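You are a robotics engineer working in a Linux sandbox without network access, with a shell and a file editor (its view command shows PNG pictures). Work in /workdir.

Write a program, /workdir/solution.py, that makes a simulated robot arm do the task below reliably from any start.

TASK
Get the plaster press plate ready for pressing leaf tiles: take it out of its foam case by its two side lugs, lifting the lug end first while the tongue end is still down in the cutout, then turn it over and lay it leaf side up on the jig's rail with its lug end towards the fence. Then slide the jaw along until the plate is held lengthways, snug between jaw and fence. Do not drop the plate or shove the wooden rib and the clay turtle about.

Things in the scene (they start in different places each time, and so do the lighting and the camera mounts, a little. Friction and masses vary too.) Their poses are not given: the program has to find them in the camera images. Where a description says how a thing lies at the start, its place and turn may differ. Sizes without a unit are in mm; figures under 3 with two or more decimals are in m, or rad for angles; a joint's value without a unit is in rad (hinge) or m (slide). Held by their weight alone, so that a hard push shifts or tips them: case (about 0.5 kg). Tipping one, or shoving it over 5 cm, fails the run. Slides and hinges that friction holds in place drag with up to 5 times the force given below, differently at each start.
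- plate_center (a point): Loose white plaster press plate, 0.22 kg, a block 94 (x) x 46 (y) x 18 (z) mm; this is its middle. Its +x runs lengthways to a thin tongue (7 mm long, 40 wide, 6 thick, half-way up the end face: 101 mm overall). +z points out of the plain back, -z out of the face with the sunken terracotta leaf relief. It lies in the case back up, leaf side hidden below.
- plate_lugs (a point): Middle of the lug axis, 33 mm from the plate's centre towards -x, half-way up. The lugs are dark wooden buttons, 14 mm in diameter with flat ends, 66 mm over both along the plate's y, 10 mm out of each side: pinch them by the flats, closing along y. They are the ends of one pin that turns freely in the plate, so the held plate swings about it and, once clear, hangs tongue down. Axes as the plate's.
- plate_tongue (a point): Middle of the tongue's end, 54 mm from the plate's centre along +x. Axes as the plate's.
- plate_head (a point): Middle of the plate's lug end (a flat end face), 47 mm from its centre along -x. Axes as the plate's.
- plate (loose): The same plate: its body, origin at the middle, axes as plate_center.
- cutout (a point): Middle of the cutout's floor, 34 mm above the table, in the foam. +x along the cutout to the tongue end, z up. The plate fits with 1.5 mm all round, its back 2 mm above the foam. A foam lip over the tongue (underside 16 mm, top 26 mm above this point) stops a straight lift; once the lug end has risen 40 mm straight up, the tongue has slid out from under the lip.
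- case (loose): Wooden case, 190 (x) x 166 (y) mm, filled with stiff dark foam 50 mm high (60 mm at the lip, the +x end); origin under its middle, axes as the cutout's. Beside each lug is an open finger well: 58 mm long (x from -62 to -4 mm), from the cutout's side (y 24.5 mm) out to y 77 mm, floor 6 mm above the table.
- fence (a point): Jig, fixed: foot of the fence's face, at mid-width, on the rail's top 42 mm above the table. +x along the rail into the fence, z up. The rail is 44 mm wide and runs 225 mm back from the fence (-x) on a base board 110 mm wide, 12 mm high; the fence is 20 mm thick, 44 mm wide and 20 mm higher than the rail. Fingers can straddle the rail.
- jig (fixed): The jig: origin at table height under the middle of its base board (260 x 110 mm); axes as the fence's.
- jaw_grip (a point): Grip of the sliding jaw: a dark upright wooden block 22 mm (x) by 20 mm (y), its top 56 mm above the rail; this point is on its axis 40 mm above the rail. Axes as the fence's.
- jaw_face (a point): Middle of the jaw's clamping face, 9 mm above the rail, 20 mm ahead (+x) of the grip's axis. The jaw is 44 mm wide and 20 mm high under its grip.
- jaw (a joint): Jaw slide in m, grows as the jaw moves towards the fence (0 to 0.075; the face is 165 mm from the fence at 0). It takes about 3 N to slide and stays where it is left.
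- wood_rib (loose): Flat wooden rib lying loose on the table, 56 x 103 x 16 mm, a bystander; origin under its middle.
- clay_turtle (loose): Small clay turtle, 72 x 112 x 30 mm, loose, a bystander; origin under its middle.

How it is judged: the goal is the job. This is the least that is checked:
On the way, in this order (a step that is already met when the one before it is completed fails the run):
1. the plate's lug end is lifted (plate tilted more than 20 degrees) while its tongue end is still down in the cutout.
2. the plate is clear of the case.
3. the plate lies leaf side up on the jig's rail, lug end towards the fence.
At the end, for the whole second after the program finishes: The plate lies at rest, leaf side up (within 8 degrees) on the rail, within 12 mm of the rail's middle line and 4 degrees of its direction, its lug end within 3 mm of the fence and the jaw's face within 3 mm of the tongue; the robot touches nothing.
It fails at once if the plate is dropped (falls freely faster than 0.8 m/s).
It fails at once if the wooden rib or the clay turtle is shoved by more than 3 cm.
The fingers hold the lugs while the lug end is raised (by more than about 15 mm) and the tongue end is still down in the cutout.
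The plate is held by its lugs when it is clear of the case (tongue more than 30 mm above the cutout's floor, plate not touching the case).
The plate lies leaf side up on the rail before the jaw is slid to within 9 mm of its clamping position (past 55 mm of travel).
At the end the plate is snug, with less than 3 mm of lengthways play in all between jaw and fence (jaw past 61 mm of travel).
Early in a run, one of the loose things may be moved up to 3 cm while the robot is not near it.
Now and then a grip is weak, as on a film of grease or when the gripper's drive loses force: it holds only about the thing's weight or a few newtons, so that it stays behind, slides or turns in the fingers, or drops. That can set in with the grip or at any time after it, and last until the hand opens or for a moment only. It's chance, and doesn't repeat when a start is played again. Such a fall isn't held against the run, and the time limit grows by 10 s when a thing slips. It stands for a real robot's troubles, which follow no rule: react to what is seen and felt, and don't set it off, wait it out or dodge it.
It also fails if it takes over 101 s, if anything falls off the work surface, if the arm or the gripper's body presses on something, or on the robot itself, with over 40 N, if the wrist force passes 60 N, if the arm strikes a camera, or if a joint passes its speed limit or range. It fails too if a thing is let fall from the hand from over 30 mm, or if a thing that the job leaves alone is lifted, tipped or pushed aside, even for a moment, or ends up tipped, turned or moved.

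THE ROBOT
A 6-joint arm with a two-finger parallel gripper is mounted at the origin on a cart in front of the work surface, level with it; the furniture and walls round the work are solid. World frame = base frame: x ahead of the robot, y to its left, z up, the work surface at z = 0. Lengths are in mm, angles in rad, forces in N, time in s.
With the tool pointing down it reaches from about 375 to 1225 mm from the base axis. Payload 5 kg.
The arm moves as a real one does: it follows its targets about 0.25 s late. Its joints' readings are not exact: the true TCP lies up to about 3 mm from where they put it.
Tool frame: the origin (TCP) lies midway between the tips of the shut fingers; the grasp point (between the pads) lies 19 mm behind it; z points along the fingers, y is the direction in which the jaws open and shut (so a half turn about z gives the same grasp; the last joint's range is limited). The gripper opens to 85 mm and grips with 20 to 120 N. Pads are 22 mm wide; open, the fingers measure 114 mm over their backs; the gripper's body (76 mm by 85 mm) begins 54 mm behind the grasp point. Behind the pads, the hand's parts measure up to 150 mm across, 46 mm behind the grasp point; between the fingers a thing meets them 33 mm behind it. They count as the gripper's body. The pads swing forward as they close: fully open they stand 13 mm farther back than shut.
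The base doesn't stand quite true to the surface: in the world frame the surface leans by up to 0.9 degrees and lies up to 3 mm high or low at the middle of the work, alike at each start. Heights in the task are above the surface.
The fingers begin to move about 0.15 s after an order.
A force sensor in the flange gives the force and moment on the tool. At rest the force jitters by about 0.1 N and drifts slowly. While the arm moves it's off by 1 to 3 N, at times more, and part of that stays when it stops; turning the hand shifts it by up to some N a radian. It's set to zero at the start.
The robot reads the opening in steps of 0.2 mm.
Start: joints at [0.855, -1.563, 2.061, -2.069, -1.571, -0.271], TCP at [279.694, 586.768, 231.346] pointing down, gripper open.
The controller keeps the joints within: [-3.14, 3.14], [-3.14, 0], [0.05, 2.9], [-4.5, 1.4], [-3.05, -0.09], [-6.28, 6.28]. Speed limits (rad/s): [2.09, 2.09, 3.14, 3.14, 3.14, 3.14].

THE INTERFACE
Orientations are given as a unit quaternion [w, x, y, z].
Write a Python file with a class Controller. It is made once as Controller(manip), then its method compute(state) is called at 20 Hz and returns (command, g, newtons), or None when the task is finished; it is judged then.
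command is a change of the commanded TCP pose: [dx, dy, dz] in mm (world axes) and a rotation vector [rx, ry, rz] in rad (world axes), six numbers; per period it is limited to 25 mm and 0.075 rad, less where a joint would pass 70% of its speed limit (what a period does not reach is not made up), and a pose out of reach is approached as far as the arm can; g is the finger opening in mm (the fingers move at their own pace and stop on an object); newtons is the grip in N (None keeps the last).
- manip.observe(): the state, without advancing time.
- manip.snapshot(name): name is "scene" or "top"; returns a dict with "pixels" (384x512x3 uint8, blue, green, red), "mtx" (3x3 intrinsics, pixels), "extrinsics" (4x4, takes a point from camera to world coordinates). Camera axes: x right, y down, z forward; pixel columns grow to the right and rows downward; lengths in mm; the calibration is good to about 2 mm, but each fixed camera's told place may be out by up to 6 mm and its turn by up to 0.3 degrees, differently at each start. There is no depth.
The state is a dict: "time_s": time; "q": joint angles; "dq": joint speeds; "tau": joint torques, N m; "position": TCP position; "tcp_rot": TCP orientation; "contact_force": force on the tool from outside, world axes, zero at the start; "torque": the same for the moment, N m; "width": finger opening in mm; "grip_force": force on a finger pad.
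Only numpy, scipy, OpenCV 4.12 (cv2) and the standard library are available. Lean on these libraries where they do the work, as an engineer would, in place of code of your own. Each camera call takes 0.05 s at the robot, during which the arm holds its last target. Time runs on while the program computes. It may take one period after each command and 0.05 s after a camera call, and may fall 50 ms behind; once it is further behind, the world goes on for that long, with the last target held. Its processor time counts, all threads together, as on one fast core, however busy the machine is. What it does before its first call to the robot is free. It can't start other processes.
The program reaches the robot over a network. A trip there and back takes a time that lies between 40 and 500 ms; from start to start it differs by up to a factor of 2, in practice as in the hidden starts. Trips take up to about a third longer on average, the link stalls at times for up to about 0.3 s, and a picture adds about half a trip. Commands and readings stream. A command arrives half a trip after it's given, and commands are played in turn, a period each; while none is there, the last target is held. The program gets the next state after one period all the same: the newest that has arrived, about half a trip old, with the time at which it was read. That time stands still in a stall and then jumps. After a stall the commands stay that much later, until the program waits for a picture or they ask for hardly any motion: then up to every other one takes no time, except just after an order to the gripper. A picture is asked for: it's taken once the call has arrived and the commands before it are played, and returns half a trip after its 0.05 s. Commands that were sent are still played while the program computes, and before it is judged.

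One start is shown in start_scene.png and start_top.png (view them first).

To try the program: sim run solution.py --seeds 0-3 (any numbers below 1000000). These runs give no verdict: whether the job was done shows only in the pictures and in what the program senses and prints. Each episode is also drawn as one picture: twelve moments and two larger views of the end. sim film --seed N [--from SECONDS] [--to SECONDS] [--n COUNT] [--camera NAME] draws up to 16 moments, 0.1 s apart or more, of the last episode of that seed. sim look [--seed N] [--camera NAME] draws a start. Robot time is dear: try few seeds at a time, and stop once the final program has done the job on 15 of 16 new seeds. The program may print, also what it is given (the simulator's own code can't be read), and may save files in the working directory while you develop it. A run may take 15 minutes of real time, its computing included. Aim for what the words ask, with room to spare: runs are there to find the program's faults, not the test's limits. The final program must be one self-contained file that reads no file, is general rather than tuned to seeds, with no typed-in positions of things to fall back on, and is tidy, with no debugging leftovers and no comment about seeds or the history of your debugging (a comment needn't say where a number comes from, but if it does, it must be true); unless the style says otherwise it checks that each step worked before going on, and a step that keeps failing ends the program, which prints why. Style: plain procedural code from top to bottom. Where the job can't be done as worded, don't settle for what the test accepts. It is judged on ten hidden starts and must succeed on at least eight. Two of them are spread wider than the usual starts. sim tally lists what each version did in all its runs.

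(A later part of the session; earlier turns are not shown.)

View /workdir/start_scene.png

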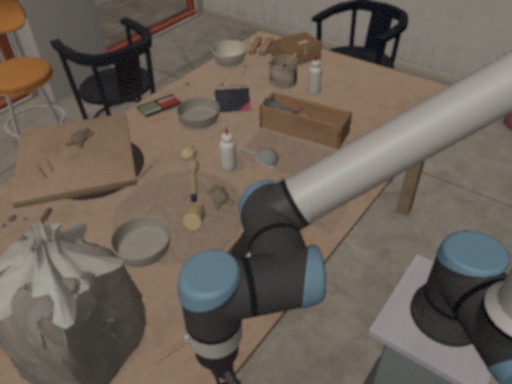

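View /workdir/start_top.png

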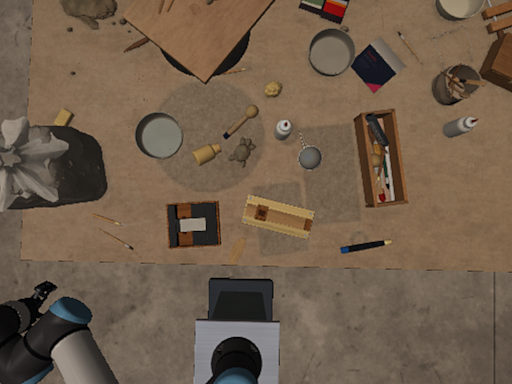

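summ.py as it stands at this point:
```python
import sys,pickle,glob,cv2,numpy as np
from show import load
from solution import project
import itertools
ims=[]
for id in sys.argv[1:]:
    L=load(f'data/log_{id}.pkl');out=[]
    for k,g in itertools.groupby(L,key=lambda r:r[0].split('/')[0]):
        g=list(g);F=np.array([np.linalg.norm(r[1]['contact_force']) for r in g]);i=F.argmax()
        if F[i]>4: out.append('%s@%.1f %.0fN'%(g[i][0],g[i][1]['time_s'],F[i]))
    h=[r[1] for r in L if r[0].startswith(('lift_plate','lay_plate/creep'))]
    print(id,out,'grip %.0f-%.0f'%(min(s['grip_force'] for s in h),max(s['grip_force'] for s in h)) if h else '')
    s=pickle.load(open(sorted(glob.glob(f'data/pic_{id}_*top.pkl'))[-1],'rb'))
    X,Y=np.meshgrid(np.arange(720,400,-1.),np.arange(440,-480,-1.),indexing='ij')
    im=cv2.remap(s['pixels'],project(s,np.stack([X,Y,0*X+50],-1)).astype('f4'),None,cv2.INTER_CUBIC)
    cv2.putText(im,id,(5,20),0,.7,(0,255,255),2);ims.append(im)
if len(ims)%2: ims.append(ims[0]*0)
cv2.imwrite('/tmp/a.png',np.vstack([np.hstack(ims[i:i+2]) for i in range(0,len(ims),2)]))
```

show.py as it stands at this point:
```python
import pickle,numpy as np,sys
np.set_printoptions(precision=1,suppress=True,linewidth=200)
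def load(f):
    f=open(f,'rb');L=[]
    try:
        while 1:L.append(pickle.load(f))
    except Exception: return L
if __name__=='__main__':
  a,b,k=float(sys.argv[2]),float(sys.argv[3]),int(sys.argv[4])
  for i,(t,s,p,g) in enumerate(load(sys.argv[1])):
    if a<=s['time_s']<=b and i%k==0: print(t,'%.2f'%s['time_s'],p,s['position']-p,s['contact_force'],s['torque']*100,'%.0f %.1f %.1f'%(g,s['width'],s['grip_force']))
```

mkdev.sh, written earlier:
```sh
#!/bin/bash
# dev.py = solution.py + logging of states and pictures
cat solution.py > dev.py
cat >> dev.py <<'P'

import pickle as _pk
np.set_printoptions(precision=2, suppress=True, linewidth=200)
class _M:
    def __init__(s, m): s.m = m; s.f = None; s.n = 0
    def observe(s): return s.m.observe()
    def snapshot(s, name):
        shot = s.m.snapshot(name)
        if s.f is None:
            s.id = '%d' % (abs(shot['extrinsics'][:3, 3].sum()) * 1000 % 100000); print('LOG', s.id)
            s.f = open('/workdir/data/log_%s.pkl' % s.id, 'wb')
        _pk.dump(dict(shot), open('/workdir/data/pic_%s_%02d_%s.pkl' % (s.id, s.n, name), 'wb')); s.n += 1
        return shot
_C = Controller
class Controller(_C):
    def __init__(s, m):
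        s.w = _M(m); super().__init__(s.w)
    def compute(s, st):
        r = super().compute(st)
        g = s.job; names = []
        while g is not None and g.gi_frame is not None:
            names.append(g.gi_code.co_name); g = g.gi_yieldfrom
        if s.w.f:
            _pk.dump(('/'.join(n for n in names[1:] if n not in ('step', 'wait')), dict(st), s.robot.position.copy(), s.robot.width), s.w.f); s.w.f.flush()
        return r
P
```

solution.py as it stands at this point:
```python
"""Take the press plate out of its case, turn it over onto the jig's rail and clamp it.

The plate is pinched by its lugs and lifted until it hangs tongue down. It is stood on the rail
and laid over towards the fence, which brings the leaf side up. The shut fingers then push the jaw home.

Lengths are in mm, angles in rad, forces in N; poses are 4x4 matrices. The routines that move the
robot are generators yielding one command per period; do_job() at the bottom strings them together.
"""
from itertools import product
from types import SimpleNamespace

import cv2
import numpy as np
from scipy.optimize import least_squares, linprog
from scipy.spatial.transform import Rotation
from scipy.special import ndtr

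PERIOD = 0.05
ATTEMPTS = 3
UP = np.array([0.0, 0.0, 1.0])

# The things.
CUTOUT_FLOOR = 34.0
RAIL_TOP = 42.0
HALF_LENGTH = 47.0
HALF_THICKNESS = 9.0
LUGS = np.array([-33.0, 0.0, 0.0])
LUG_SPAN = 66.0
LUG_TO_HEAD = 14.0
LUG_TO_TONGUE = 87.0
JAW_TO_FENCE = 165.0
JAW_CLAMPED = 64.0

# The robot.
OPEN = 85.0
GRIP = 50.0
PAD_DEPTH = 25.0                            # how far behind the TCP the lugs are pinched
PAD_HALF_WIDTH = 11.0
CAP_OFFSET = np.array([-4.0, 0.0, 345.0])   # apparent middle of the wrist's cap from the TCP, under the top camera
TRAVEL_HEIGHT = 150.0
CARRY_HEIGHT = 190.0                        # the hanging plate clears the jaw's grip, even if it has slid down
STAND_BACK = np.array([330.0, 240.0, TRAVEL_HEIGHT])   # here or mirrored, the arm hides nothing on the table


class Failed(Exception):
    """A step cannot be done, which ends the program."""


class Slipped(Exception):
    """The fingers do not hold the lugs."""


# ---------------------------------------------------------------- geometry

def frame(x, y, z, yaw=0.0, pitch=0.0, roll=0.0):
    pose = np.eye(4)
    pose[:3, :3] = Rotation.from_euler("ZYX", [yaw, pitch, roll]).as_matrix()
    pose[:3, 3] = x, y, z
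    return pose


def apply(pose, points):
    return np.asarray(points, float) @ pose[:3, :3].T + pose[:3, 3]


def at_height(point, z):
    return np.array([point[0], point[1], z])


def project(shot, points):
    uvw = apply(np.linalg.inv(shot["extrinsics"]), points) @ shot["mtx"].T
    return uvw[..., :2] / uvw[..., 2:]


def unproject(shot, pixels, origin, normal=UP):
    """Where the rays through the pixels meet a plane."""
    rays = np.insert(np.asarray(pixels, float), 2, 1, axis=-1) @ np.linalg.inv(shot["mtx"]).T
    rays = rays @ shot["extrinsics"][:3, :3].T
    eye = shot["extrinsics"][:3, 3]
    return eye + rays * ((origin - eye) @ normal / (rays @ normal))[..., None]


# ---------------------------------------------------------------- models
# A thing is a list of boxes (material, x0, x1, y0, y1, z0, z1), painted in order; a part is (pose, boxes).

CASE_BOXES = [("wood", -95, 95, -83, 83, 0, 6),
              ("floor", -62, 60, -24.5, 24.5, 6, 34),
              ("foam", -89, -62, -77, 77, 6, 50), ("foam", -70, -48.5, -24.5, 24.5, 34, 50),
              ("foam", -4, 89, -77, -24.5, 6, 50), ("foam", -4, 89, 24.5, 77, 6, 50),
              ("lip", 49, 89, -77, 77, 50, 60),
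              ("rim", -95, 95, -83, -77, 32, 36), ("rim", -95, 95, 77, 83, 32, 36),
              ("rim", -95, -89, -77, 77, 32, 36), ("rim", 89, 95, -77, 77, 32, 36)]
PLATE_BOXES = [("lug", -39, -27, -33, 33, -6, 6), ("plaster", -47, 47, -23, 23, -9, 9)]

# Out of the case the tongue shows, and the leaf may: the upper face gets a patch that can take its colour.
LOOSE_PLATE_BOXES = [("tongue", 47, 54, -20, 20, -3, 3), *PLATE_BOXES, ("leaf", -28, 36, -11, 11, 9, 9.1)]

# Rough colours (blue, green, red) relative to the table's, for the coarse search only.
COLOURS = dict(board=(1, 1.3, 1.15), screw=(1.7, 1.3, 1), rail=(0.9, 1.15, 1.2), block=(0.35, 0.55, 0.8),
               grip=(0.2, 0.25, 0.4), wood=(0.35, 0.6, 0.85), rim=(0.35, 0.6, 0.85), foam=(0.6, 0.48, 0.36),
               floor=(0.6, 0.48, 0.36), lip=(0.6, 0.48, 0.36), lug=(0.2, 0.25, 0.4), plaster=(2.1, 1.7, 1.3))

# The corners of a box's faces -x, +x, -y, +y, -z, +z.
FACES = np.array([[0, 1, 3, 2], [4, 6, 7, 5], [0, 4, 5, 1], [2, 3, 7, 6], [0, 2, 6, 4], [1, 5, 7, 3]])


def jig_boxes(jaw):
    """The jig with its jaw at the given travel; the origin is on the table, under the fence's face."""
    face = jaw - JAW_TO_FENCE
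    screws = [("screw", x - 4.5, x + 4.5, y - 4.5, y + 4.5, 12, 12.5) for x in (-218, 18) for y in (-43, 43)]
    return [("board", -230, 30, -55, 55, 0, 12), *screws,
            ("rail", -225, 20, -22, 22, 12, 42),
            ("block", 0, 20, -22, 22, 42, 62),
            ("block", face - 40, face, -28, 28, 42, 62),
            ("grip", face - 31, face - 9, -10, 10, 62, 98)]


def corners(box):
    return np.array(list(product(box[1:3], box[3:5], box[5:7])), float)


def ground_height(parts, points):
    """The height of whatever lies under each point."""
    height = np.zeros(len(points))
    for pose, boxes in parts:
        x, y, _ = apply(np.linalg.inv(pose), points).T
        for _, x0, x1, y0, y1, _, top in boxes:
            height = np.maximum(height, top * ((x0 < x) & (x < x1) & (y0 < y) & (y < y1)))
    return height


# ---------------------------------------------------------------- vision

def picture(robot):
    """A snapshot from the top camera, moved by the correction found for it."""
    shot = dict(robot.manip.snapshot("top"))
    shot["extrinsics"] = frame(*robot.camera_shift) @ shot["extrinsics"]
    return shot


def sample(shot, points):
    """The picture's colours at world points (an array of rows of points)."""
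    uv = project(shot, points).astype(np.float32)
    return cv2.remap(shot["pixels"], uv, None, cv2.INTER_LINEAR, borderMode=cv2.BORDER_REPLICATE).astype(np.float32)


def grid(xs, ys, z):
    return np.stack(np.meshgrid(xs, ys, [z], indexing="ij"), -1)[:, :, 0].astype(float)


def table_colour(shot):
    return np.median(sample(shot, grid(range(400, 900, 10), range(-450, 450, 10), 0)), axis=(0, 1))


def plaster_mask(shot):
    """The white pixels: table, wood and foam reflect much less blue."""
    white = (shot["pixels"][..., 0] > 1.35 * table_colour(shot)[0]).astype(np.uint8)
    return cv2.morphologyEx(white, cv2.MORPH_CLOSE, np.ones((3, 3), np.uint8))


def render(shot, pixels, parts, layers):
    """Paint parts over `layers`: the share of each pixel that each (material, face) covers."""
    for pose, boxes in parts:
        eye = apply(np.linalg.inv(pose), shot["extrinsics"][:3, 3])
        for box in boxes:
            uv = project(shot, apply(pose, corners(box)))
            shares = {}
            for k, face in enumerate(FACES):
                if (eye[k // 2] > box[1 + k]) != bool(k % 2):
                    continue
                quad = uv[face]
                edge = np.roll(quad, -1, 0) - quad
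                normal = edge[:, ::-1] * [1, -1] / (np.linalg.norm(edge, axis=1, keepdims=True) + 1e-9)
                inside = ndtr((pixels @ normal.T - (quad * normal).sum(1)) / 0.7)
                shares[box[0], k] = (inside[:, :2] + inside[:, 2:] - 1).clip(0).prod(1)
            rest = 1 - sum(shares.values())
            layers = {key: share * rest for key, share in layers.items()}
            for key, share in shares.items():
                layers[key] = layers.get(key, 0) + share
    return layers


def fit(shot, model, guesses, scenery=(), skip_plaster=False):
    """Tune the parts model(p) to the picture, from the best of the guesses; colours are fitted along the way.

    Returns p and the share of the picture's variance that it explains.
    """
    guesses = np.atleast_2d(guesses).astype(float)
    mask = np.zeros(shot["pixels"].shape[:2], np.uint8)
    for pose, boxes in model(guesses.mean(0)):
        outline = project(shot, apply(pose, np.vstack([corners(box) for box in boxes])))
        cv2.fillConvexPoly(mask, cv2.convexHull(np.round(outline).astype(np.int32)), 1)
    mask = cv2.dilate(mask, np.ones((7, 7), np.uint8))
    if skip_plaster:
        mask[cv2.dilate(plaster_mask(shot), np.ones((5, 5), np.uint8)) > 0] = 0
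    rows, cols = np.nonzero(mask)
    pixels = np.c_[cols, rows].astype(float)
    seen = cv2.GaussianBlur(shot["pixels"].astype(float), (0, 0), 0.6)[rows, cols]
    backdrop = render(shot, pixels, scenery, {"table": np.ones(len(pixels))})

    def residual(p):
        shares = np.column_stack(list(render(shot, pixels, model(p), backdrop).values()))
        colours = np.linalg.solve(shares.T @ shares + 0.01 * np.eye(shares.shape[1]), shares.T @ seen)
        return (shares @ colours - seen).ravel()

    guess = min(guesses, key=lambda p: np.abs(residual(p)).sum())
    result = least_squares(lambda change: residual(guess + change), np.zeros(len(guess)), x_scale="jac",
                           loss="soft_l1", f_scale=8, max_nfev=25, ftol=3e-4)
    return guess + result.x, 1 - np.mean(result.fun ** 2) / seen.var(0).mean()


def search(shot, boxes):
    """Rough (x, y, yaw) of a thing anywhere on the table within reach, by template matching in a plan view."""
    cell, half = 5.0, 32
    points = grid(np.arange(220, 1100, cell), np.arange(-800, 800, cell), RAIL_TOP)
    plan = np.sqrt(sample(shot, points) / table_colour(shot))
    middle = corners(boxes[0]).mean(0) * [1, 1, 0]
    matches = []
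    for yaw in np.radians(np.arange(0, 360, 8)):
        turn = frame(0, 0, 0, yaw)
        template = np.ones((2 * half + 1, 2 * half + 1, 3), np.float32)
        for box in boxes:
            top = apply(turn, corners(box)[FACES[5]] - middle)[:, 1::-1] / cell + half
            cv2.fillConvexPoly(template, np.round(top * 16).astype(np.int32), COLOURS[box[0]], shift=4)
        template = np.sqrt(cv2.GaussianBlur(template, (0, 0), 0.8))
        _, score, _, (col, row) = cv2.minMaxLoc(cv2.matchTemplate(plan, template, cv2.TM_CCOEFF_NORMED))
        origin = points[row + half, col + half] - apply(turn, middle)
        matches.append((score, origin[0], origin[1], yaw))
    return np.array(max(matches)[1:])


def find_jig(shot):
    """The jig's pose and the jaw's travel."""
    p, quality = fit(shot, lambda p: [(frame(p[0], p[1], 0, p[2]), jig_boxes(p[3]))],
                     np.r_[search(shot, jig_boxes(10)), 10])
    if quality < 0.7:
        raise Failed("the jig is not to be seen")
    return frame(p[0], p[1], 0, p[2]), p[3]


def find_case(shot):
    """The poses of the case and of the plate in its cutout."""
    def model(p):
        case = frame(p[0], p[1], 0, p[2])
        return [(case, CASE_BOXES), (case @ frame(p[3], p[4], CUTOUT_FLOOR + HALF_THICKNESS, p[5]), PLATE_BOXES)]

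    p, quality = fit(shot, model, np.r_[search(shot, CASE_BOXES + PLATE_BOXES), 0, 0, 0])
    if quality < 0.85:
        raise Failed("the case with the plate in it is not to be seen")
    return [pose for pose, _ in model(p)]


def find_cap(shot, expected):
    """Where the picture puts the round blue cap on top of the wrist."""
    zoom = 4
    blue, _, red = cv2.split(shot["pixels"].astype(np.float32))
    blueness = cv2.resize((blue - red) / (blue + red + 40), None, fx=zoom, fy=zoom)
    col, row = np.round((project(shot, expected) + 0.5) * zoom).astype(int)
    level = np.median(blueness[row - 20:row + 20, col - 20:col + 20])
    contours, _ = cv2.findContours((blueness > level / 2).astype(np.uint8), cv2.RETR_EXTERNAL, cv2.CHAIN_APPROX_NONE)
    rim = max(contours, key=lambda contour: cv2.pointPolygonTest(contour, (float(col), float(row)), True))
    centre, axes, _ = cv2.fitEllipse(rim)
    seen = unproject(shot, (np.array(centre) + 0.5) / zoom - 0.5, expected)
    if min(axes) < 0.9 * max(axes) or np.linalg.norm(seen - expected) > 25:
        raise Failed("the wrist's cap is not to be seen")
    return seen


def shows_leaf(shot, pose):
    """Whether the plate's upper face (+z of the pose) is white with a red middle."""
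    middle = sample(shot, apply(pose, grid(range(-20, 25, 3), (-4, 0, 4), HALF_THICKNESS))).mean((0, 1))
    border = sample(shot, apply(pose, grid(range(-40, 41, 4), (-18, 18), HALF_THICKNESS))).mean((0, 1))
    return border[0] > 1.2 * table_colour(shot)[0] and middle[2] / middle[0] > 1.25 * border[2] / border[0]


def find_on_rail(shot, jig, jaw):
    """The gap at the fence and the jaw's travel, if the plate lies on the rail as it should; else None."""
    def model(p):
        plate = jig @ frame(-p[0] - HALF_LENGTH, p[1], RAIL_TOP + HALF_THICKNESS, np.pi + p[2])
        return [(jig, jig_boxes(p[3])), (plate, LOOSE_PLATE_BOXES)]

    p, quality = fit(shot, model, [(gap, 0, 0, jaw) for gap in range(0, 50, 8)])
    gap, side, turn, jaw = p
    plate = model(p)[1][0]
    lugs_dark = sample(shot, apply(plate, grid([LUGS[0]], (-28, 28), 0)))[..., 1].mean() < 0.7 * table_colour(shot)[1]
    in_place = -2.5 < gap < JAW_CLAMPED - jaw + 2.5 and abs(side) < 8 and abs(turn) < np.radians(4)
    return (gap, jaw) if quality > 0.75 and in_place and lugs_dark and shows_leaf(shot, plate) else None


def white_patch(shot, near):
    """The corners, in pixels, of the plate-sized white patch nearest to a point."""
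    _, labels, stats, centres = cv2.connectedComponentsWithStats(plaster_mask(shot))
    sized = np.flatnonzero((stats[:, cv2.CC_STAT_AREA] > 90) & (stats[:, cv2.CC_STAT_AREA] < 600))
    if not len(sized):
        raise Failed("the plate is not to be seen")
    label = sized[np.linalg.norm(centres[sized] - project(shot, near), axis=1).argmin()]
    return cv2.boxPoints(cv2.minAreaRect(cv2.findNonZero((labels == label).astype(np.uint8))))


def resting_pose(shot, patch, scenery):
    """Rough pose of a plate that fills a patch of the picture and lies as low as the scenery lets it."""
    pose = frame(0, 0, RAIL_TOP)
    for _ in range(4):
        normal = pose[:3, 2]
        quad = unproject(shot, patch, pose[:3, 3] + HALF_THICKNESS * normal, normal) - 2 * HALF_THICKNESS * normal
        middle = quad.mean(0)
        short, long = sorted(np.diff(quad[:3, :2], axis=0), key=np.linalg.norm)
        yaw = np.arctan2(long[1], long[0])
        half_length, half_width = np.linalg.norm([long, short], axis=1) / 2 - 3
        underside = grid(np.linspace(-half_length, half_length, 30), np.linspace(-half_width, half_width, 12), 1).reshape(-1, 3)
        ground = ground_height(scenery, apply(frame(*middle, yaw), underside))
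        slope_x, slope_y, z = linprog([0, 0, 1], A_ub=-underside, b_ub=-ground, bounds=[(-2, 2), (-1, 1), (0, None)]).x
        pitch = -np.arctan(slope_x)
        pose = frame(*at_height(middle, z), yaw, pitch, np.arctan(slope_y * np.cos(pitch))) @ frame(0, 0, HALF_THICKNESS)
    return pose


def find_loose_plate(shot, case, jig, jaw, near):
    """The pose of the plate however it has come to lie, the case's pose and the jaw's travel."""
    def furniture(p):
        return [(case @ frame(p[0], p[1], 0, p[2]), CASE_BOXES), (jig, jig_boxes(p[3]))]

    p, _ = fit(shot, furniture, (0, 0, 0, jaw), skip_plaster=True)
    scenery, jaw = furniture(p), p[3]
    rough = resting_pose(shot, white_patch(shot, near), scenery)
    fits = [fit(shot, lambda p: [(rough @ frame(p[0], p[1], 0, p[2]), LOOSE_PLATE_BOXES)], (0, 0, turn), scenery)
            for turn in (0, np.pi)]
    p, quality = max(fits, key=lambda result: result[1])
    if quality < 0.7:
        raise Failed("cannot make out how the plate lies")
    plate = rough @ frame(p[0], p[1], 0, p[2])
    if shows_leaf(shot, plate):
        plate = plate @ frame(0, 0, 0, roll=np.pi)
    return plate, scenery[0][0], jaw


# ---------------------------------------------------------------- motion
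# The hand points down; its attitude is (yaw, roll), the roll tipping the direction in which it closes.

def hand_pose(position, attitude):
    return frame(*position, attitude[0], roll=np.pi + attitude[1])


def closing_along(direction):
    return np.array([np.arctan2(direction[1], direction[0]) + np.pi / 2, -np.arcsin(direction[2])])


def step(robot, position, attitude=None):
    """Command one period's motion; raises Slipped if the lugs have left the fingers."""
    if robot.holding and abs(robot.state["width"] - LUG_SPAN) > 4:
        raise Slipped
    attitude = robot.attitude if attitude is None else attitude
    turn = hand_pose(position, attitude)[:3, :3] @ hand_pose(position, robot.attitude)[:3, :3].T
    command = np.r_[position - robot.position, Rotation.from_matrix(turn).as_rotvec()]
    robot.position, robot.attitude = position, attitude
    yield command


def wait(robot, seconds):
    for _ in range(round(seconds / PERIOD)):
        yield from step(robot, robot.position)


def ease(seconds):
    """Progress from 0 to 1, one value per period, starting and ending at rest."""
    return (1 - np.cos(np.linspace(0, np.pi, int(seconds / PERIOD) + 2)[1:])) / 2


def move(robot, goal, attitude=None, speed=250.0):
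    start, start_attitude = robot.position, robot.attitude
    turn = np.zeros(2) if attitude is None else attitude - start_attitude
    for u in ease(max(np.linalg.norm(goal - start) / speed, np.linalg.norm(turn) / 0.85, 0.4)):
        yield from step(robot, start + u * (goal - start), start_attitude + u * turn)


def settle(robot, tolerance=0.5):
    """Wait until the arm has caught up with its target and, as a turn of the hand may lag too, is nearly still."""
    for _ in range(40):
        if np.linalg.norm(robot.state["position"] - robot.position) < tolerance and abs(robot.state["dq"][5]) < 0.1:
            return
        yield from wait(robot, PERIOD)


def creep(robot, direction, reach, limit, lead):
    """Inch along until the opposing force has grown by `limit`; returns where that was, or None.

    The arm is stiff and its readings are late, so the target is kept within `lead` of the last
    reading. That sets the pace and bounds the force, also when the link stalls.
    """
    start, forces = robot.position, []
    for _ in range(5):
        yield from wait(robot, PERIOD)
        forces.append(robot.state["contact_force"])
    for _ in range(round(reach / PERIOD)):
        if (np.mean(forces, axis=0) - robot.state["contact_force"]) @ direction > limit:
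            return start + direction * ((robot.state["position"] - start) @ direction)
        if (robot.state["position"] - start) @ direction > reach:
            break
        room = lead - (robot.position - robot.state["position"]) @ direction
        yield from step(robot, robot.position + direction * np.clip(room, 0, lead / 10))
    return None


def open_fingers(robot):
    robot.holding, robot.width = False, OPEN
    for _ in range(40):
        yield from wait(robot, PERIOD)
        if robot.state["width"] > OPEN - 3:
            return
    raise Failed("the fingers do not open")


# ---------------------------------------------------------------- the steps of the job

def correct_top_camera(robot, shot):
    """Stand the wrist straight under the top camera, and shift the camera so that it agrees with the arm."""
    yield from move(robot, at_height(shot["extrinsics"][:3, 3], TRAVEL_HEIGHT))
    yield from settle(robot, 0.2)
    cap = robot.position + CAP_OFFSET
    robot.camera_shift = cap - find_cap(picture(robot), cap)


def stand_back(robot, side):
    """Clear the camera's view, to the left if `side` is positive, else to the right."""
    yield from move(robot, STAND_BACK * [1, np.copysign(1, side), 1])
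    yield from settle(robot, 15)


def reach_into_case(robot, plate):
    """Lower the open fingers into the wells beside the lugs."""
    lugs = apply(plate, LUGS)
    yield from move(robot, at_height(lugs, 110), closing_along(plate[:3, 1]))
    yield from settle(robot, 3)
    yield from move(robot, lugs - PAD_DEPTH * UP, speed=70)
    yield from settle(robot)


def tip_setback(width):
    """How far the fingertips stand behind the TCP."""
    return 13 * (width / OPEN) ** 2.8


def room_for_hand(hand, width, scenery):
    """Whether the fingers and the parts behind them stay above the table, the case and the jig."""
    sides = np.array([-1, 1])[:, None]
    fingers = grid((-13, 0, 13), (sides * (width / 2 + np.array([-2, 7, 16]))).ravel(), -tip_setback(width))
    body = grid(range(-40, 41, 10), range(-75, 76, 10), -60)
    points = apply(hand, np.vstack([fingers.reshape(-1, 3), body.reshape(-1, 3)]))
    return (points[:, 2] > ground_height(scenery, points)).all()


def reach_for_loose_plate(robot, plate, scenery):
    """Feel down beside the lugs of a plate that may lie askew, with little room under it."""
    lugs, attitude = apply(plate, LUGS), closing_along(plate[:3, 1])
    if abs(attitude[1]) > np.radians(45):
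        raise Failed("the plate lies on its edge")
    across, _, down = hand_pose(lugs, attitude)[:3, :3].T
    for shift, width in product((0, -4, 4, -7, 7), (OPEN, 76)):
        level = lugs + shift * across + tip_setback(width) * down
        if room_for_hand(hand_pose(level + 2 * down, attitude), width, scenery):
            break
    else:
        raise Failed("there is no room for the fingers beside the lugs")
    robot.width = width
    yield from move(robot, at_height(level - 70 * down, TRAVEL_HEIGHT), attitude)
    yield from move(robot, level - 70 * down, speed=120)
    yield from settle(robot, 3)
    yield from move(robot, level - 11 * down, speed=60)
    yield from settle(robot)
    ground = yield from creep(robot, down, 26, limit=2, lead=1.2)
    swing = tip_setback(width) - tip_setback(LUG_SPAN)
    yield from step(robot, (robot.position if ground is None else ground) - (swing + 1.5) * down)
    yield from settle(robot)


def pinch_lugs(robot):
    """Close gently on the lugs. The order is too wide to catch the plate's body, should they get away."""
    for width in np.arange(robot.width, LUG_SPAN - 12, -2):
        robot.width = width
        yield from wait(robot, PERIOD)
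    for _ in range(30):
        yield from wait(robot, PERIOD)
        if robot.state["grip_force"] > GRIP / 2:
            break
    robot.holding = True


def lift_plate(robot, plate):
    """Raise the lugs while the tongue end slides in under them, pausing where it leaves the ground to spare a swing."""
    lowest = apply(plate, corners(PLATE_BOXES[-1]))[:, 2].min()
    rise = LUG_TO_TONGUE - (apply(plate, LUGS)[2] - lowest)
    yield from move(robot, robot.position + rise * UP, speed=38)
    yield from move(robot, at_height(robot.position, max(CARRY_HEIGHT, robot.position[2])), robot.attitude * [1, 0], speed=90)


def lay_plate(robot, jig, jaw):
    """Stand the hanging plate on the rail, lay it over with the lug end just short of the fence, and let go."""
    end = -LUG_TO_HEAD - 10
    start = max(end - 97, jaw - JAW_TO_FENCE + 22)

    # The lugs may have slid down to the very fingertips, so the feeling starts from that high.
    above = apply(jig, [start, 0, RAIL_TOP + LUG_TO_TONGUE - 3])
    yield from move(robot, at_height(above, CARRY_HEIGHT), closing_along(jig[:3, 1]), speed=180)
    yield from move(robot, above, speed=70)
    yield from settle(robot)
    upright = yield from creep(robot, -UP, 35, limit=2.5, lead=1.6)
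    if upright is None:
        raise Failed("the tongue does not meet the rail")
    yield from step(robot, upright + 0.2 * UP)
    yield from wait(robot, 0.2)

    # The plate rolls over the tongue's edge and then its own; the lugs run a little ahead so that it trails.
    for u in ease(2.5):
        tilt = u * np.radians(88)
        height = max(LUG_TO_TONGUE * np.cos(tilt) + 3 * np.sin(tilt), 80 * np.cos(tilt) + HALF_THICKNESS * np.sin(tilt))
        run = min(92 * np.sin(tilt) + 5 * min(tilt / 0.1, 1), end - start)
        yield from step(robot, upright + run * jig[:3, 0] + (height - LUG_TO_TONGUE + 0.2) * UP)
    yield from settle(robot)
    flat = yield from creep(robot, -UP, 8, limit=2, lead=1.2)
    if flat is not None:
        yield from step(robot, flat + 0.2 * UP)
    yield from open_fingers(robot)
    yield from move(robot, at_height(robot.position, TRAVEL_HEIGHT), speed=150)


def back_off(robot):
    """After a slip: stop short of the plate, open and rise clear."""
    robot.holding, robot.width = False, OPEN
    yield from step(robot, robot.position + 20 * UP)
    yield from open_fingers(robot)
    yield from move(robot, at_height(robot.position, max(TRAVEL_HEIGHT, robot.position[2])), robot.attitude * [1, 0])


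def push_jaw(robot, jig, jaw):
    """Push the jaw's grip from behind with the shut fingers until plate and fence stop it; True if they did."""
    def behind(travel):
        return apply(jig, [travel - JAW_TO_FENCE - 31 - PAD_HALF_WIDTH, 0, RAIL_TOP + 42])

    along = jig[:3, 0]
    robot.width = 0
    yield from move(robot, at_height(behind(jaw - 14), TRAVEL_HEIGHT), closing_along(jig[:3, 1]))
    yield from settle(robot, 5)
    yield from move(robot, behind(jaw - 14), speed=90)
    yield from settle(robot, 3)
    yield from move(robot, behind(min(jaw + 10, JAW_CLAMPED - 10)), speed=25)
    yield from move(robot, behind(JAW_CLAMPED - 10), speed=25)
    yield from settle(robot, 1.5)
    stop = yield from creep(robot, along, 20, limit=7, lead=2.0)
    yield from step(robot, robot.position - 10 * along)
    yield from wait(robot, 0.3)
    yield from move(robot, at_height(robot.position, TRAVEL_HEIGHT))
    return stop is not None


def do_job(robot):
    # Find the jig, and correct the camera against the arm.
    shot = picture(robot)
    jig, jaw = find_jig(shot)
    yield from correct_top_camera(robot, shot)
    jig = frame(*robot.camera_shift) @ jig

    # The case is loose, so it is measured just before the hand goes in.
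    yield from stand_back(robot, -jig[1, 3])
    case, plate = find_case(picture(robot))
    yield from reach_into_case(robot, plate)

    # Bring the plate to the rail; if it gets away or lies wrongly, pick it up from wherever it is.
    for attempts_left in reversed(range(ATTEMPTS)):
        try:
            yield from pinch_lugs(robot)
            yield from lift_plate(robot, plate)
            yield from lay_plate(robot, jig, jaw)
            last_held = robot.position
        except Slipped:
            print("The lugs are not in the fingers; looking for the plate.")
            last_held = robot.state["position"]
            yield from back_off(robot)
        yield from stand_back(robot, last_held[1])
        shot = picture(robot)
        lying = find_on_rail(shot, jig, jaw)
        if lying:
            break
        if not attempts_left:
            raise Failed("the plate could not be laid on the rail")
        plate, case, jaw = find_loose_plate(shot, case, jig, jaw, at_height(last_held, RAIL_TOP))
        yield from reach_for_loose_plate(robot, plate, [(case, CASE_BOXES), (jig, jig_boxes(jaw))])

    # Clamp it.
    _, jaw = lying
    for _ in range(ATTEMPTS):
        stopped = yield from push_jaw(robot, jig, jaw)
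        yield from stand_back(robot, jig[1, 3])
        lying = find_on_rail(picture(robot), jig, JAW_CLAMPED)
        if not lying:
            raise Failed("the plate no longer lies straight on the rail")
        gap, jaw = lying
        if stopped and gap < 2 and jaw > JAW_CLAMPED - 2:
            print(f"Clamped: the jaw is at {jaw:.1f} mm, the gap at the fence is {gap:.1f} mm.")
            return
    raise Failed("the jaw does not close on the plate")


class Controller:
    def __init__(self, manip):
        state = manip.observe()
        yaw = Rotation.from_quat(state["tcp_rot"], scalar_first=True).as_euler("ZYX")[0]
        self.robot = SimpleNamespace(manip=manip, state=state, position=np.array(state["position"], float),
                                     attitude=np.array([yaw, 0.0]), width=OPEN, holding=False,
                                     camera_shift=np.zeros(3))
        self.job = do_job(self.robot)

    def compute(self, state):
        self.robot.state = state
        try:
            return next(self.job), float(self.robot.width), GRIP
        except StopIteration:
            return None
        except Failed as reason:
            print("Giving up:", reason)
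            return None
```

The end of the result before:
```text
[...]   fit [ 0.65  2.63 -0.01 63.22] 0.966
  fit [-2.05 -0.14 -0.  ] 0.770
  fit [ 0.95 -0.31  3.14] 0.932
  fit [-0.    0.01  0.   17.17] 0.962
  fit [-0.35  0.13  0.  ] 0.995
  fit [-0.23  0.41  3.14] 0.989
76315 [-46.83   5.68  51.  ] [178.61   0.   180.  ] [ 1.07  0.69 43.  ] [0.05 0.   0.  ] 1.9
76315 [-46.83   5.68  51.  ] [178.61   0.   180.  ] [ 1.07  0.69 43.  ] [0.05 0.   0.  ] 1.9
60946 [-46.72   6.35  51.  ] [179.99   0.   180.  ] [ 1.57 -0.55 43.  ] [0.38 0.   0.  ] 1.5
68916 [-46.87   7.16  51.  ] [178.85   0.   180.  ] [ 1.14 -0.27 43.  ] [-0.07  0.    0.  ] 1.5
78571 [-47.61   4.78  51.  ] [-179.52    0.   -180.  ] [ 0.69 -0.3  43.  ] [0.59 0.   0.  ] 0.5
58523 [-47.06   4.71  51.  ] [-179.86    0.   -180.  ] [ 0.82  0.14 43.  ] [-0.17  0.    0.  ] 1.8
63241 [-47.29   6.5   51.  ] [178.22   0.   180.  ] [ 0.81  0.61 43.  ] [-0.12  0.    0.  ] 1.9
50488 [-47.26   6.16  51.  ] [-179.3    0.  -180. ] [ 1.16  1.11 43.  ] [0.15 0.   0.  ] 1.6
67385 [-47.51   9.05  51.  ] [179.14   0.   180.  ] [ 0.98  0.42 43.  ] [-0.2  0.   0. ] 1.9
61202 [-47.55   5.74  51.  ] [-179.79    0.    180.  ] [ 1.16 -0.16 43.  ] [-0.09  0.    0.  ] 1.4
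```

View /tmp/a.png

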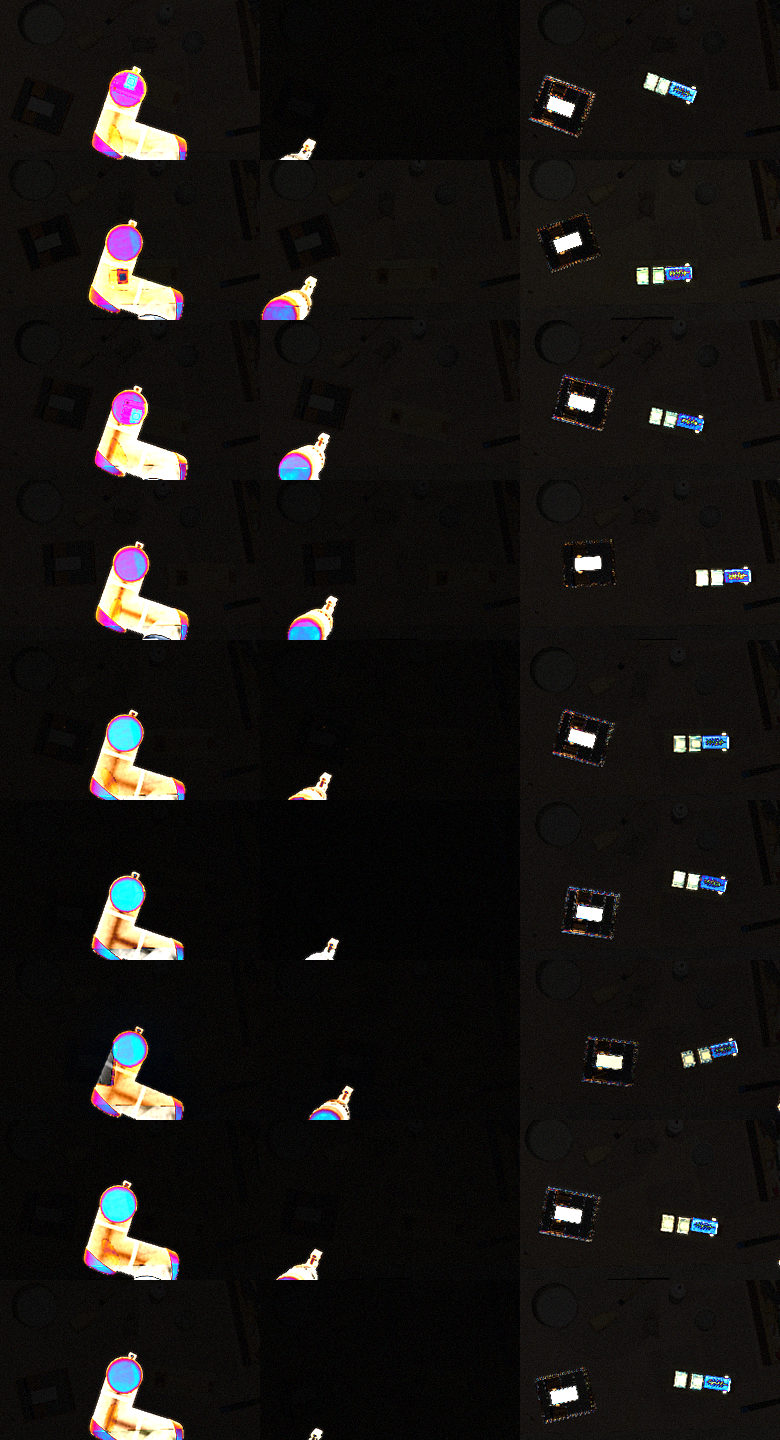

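```bash
cd /workdir; sim run dev.py --seeds 10-13 | tee /tmp/r.txt; python3 summ.py $(grep LOG /tmp/r.txt | awk '{print $2}')
```

View /tmp/a.png

```text
seed 10: ran (52.14 s, 2.97 s of it while the program computed)
  peaks (forces smoothed over 0.04 s; joint_speed as a share of its limit): {'wrist_N': 38.39, 'joint_speed': 0.39}
  printed:
    LOG 441392
      fit [ 473.85 -304.24    4.6    10.95] 0.918
      fit [543.38 129.49   4.47   1.26  -0.03  -0.01] 0.980
      creep 27.6 s 18.9
      creep 32.9 s 2.5
      fit [11.34 -2.22  0.01 10.96] 0.914
      creep 47.5 s 11.1
      fit [ 0.51 -2.21  0.01 63.79] 0.911
    Clamped: the jaw is at 63.8 mm, the gap at the fence is 0.5 mm.
seed 11: ran (49.65 s, 3.32 s of it while the program computed)
  peaks (forces smoothed over 0.04 s; joint_speed as a share of its limit): {'wrist_N': 34.08, 'joint_speed': 0.37}
  printed:
    LOG 365766
      fit [ 534.56 -355.57    4.72   13.28] 0.872
      fit [531.09 141.52   4.38   0.96   0.68  -0.  ] 0.988
      creep 27.0 s 18.7
      creep 32.1 s 2.5
      fit [11.14 -4.24  0.02 13.3 ] 0.888
      creep 45.0 s 7.7
      fit [ 0.52 -3.64 -0.   64.35] 0.875
    Clamped: the jaw is at 64.4 mm, the gap at the fence is 0.5 mm.
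seed 12: ran (55.15 s, 2.98 s of it while the program computed)
  peaks (forces smoothed over 0.04 s; joint_speed as a share of its limit): {'wrist_N': 39.47, 'joint_speed': 0.38}
  printed:
    LOG 440516
      fit [ 519.76 -315.15    4.74    1.36] 0.916
      fit [613.14 224.97   4.48   1.09  -0.23  -0.  ] 0.980
      creep 29.4 s 18.3
      creep 34.8 s 2.3
      fit [10.53 -0.42 -0.02  1.43] 0.920
      creep 50.3 s 10.5
      fit [-0.74  0.74  0.   63.01] 0.917
    Clamped: the jaw is at 63.0 mm, the gap at the fence is -0.7 mm.
seed 13: ran (51.78 s, 2.94 s of it while the program computed)
  peaks (forces smoothed over 0.04 s; joint_speed as a share of its limit): {'wrist_N': 32.58, 'joint_speed': 0.4}
  printed:
    LOG 441385
      fit [ 634.04 -204.42    4.93    0.97] 0.875
      fit [513.65 251.49   4.55   1.68   0.37  -0.  ] 0.984
      creep 27.2 s 19.0
      creep 32.3 s 2.5
      fit [ 8.42  2.32 -0.04  0.96] 0.898
      creep 46.9 s 8.5
      fit [-0.    4.26 -0.   63.76] 0.896
    Clamped: the jaw is at 63.8 mm, the gap at the fence is -0.0 mm.
seed 10 drawn, picture: /workdir/pics/film_23_10.png
seed 11 drawn, picture: /workdir/pics/film_23_11.png
seed 12 drawn, picture: /workdir/pics/film_23_12.png
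seed 13 drawn, picture: /workdir/pics/film_23_13.png
4 run
441392 ['lift_plate/move@13.9 18N', 'lay_plate@27.9 15N', 'push_jaw@47.8 39N'] grip 45-56
365766 ['pinch_lugs@13.0 12N', 'lift_plate/move@13.1 15N', 'lay_plate@27.3 17N', 'push_jaw@45.3 35N'] grip 52-56
440516 ['pinch_lugs@14.3 9N', 'lift_plate/move@14.4 11N', 'lay_plate@29.8 20N', 'push_jaw/move@50.8 40N'] grip 53-56
441385 ['pinch_lugs@13.0 13N', 'lift_plate/move@13.1 14N', 'lay_plate/open_fingers@32.6 13N', 'push_jaw@47.0 30N'] grip 52-56
```

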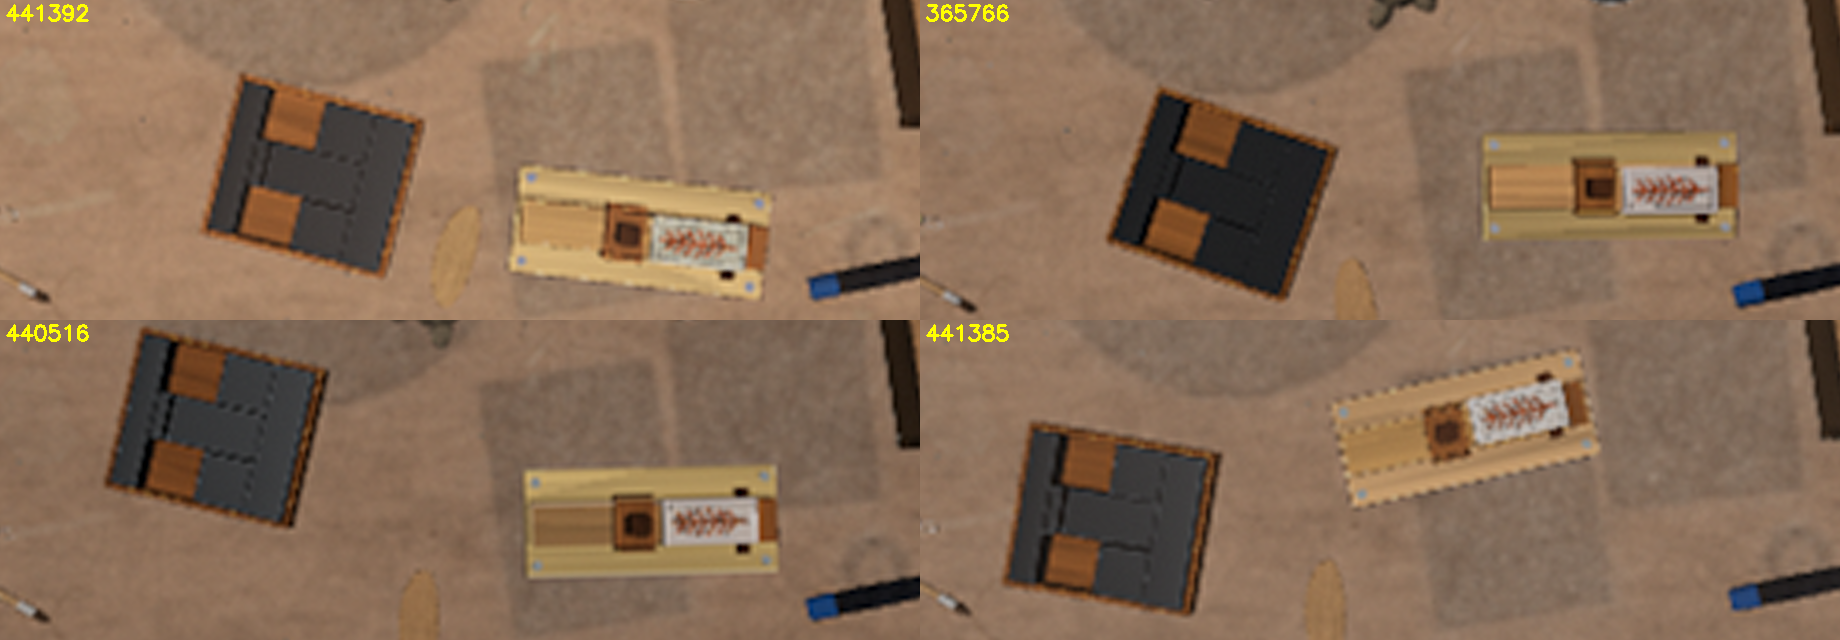

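```bash
cd /workdir; python3 show.py data/log_440516.pkl 49.8 51.3 2 | cut -c1-120
python3 - <<'E'
s=open('solution.py').read()
s=s.replace("    yield from move(robot, behind(min(jaw + 10, JAW_CLAMPED - 10)), speed=25)\n","")
s=s.replace("abs(side) < 8","abs(side) < 9")
open('solution.py','w').write(s)
E
cat > mktest.sh <<'E'
#!/bin/bash
# mktest.sh NAME 'rise=..' | 'spot=(frame,x,y,yaw,sign,tilt)'
./mkdev.sh; cp dev.py t_$1.py
cat >> t_$1.py <<P
rise = spot = None
$2
_lift, _lay, _fc, _flp = lift_plate, lay_plate, find_case, find_loose_plate
G = dict(done=False)
def find_case(shot):
    r = _fc(shot); G['case'] = r[0]; return r
def find_loose_plate(*a):
    r = _flp(*a); print('LOOSE', r[0][:3, 3], np.degrees(Rotation.from_matrix(r[0][:3, :3]).as_euler('ZYX'))); return r
def lift_plate(robot, plate):
    if rise is not None and not G['done']:
        G['done'] = True
        yield from move(robot, robot.position + rise * UP, speed=38); yield from settle(robot)
        robot.width = OPEN
        yield from wait(robot, 3)
    yield from _lift(robot, plate)
def lay_plate(robot, jig, jaw):
    if spot is not None and not G['done']:
        G['done'] = True
        T = dict(jig=jig, case=G['case'])[spot[0]] @ frame(spot[1], spot[2], 0, np.radians(spot[3]))
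        above = apply(T, [0, 0, spot[6] + 87 - 15])
        yield from move(robot, at_height(above, CARRY_HEIGHT), closing_along(T[:3, 1]), speed=180)
        yield from move(robot, above, speed=70); yield from settle(robot)
        up = yield from creep(robot, -UP, 35, limit=2.5, lead=1.6)
        yield from step(robot, up + 0.2 * UP)
        for u in ease(1.5):
            t = u * np.radians(spot[5])
            h = max(87 * np.cos(t) + 3 * np.sin(t), 80 * np.cos(t) + 9 * np.sin(t))
            yield from step(robot, up + spot[4] * (92 * np.sin(t) + 3 * min(t / 0.1, 1)) * T[:3, 0] + (h - 86.8) * UP)
        yield from settle(robot)
        robot.width = OPEN
        yield from wait(robot, 3)
    yield from _lay(robot, jig, jaw)
P
E
chmod +x mktest.sh
./mktest.sh a 'rise=25'; ./mktest.sh b "spot=('jig',-150,-120,20,-1,68,0)"; ./mktest.sh c "spot=('jig',-90,8,12,-1,40,42)"
(sim run t_a.py --seeds 20 >/tmp/ra; sim run t_b.py --seeds 13 >/tmp/rb; sim run t_c.py --seeds 22 >/tmp/rc); cat /tmp/r[abc]
```

```text
push_jaw/creep/creep 49.85 [ 516.5 -176.9   84. ] [0.3 2.  0.3] [1.1 8.8 8.9] [238.2 -41.8   1.3] 0 0.0 4.4
push_jaw/creep/creep 49.96 [ 516.5 -177.1   84. ] [0.3 2.  0.3] [1.1 8.5 9.3] [237.3 -42.9   2.7] 0 0.0 4.4
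push_jaw/creep/creep 50.06 [ 516.5 -177.4   84. ] [0.3 2.  0.3] [0.9 8.6 8.7] [236.6 -43.9   1.8] 0 0.0 4.4
push_jaw/creep/creep 50.17 [ 516.5 -177.6   84. ] [0.3 2.  0.3] [0.8 8.9 8.5] [235.3 -45.9   2.1] 0 0.0 4.4
push_jaw/creep/creep 50.27 [ 516.5 -177.8   84. ] [0.3 2.  0.3] [ 0.3 13.  11.7] [344.6 -30.    2.8] 0 0.0 6.4
push_jaw 50.38 [ 516.2 -167.8   84. ] [ 0.6 -8.1  0.2] [-0.2 18.6 15.5] [489.8  -6.8   1.5] 0 0.0 9.0
push_jaw 50.46 [ 516.2 -167.8   84. ] [ 0.6 -8.2  0.2] [-0.9 21.2 17.8] [568.7   4.2   2.1] 0 0.0 10.5
push_jaw 50.46 [ 516.2 -167.8   84. ] [ 0.6 -8.2  0.2] [-0.9 21.2 17.8] [568.7   4.2   2.1] 0 0.0 10.5
push_jaw/move 50.67 [ 516.2 -167.8   86. ] [ 0.6 -8.3 -1.8] [-2.  28.8 23.6] [781.4  36.2   2.5] 0 0.0 14.4
push_jaw/move 50.77 [ 516.2 -167.8  100.5] [  0.6  -8.4 -16.3] [-2.5 31.  25.4] [841.4  46.6   1.4] 0 0.0 15.5
push_jaw/move 50.87 [ 516.2 -167.8  122.7] [  0.6  -7.6 -38.5] [ 0.6 -0.3  1.1] [  7.6 -19.8   2.5] 0 0.0 0.2
push_jaw/move 50.93 [ 516.2 -167.8  142.3] [  0.3  -5.9 -58.2] [0.  0.1 0.2] [ 2.7 -1.7  1.7] 0 0.0 0.0
push_jaw/move 51.08 [ 516.2 -167.8  150. ] [  0.   -2.3 -65.9] [-0.5 -0.9 -0.2] [ 6.2 -1.   3.6] 0 0.0 0.0
stand_back/move 51.17 [ 509.2 -170.6  150. ] [  7.    1.6 -64.3] [-0.4 -0.6 -0. ] [ 4.9 -2.1  1.4] 0 0.0 0.0
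stand_back/move 51.27 [ 489.  -178.4  150. ] [ 27.1  10.1 -58.6] [-0.8 -1.  -0.1] [ 5.  -2.   3.1] 0 0.0 0.0
seed 20: ran (84.39 s, 4.54 s of it while the program computed)
  peaks (forces smoothed over 0.04 s; joint_speed as a share of its limit): {'wrist_N': 33.84, 'joint_speed': 0.39}
  printed:
    LOG 439063
      fit [ 466.12 -305.66    4.55    4.23] 0.914
      fit [572.06 229.07   4.73   0.77  -0.46  -0.02] 0.983
    The lugs are not in the fingers; looking for the plate.
      fit [24.41 -2.14  0.12  4.28] 0.915
      fit [ 0.    0.01 -0.    4.23] 0.976
      fit [-2.63  0.6  -0.02] 0.988
      fit [-2.09  0.76  3.13] 0.982
    LOOSE [570.45 232.14  43.  ] [-88.27   0.     0.  ]
      creep 39.9 s None
      creep 60.4 s 27.7
      creep 65.9 s 2.4
      fit [ 5.81 -1.69  0.01  4.35] 0.912
      creep 79.5 s 5.5
      fit [ 0.04 -2.37  0.   63.67] 0.912
    Clamped: the jaw is at 63.7 mm, the gap at the fence is 0.0 mm.
seed 20 drawn, picture: /workdir/pics/film_24_20.png
1 run
seed 13: ran (80.63 s, 4.4 s of it while the program computed)
  peaks (forces smoothed over 0.04 s; joint_speed as a share of its limit): {'wrist_N': 38.08, 'joint_speed': 0.43}
  printed:
    LOG 927982
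      fit [ 634.04 -204.42    4.93    0.97] 0.875
      fit [513.66 251.47   4.55   1.69   0.38  -0.  ] 0.984
      creep 23.9 s 6.7
    The lugs are not in the fingers; looking for the plate.
      fit [15.99  0.   -0.    0.97] 0.881
      fit [ 0.14  0.81 -0.    0.97] 0.971
      fit [0.44 0.92 0.  ] 0.960
      fit [0.43 0.96 3.14] 0.897
    LOOSE [447.47 -35.49   9.  ] [-59.03   0.     0.  ]
      creep 44.4 s 19.5
      creep 56.1 s 9.5
      creep 61.1 s 2.5
      fit [ 9.61  2.03 -0.03  0.96] 0.897
      creep 75.6 s 8.5
      fit [ 0.2   3.72  0.   63.47] 0.895
    Clamped: the jaw is at 63.5 mm, the gap at the fence is 0.2 mm.
seed 13 drawn, picture: /workdir/pics/film_25_13.png
1 run
seed 22: ran (70.7 s, 2.74 s of it while the program computed)
  peaks (forces smoothed over 0.04 s; joint_speed as a share of its limit): {'wrist_N': 13.05, 'joint_speed': 0.36}
  printed:
    LOG 956108
      fit [ 543.15 -243.35    4.4     8.92] 0.901
      fit [512.1  262.9    4.82   1.17   0.47   0.  ] 0.965
      creep 24.7 s 6.6
    The lugs are not in the fingers; looking for the plate.
      fit [67.25 -1.84  0.01 10.01] 0.842
      fit [ 0.    0.   -0.    8.94] 0.954
      fit [-0.72  0.03 -0.01] 0.947
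      fit [-1.   -0.42  3.14] 0.789
    LOOSE [ 579.14 -131.09   51.  ] [-108.18    0.      0.  ]
      creep 49.3 s None
      creep 69.1 s None
    Giving up: the tongue does not meet the rail
seed 22 drawn, picture: /workdir/pics/film_26_22.png
1 run
```

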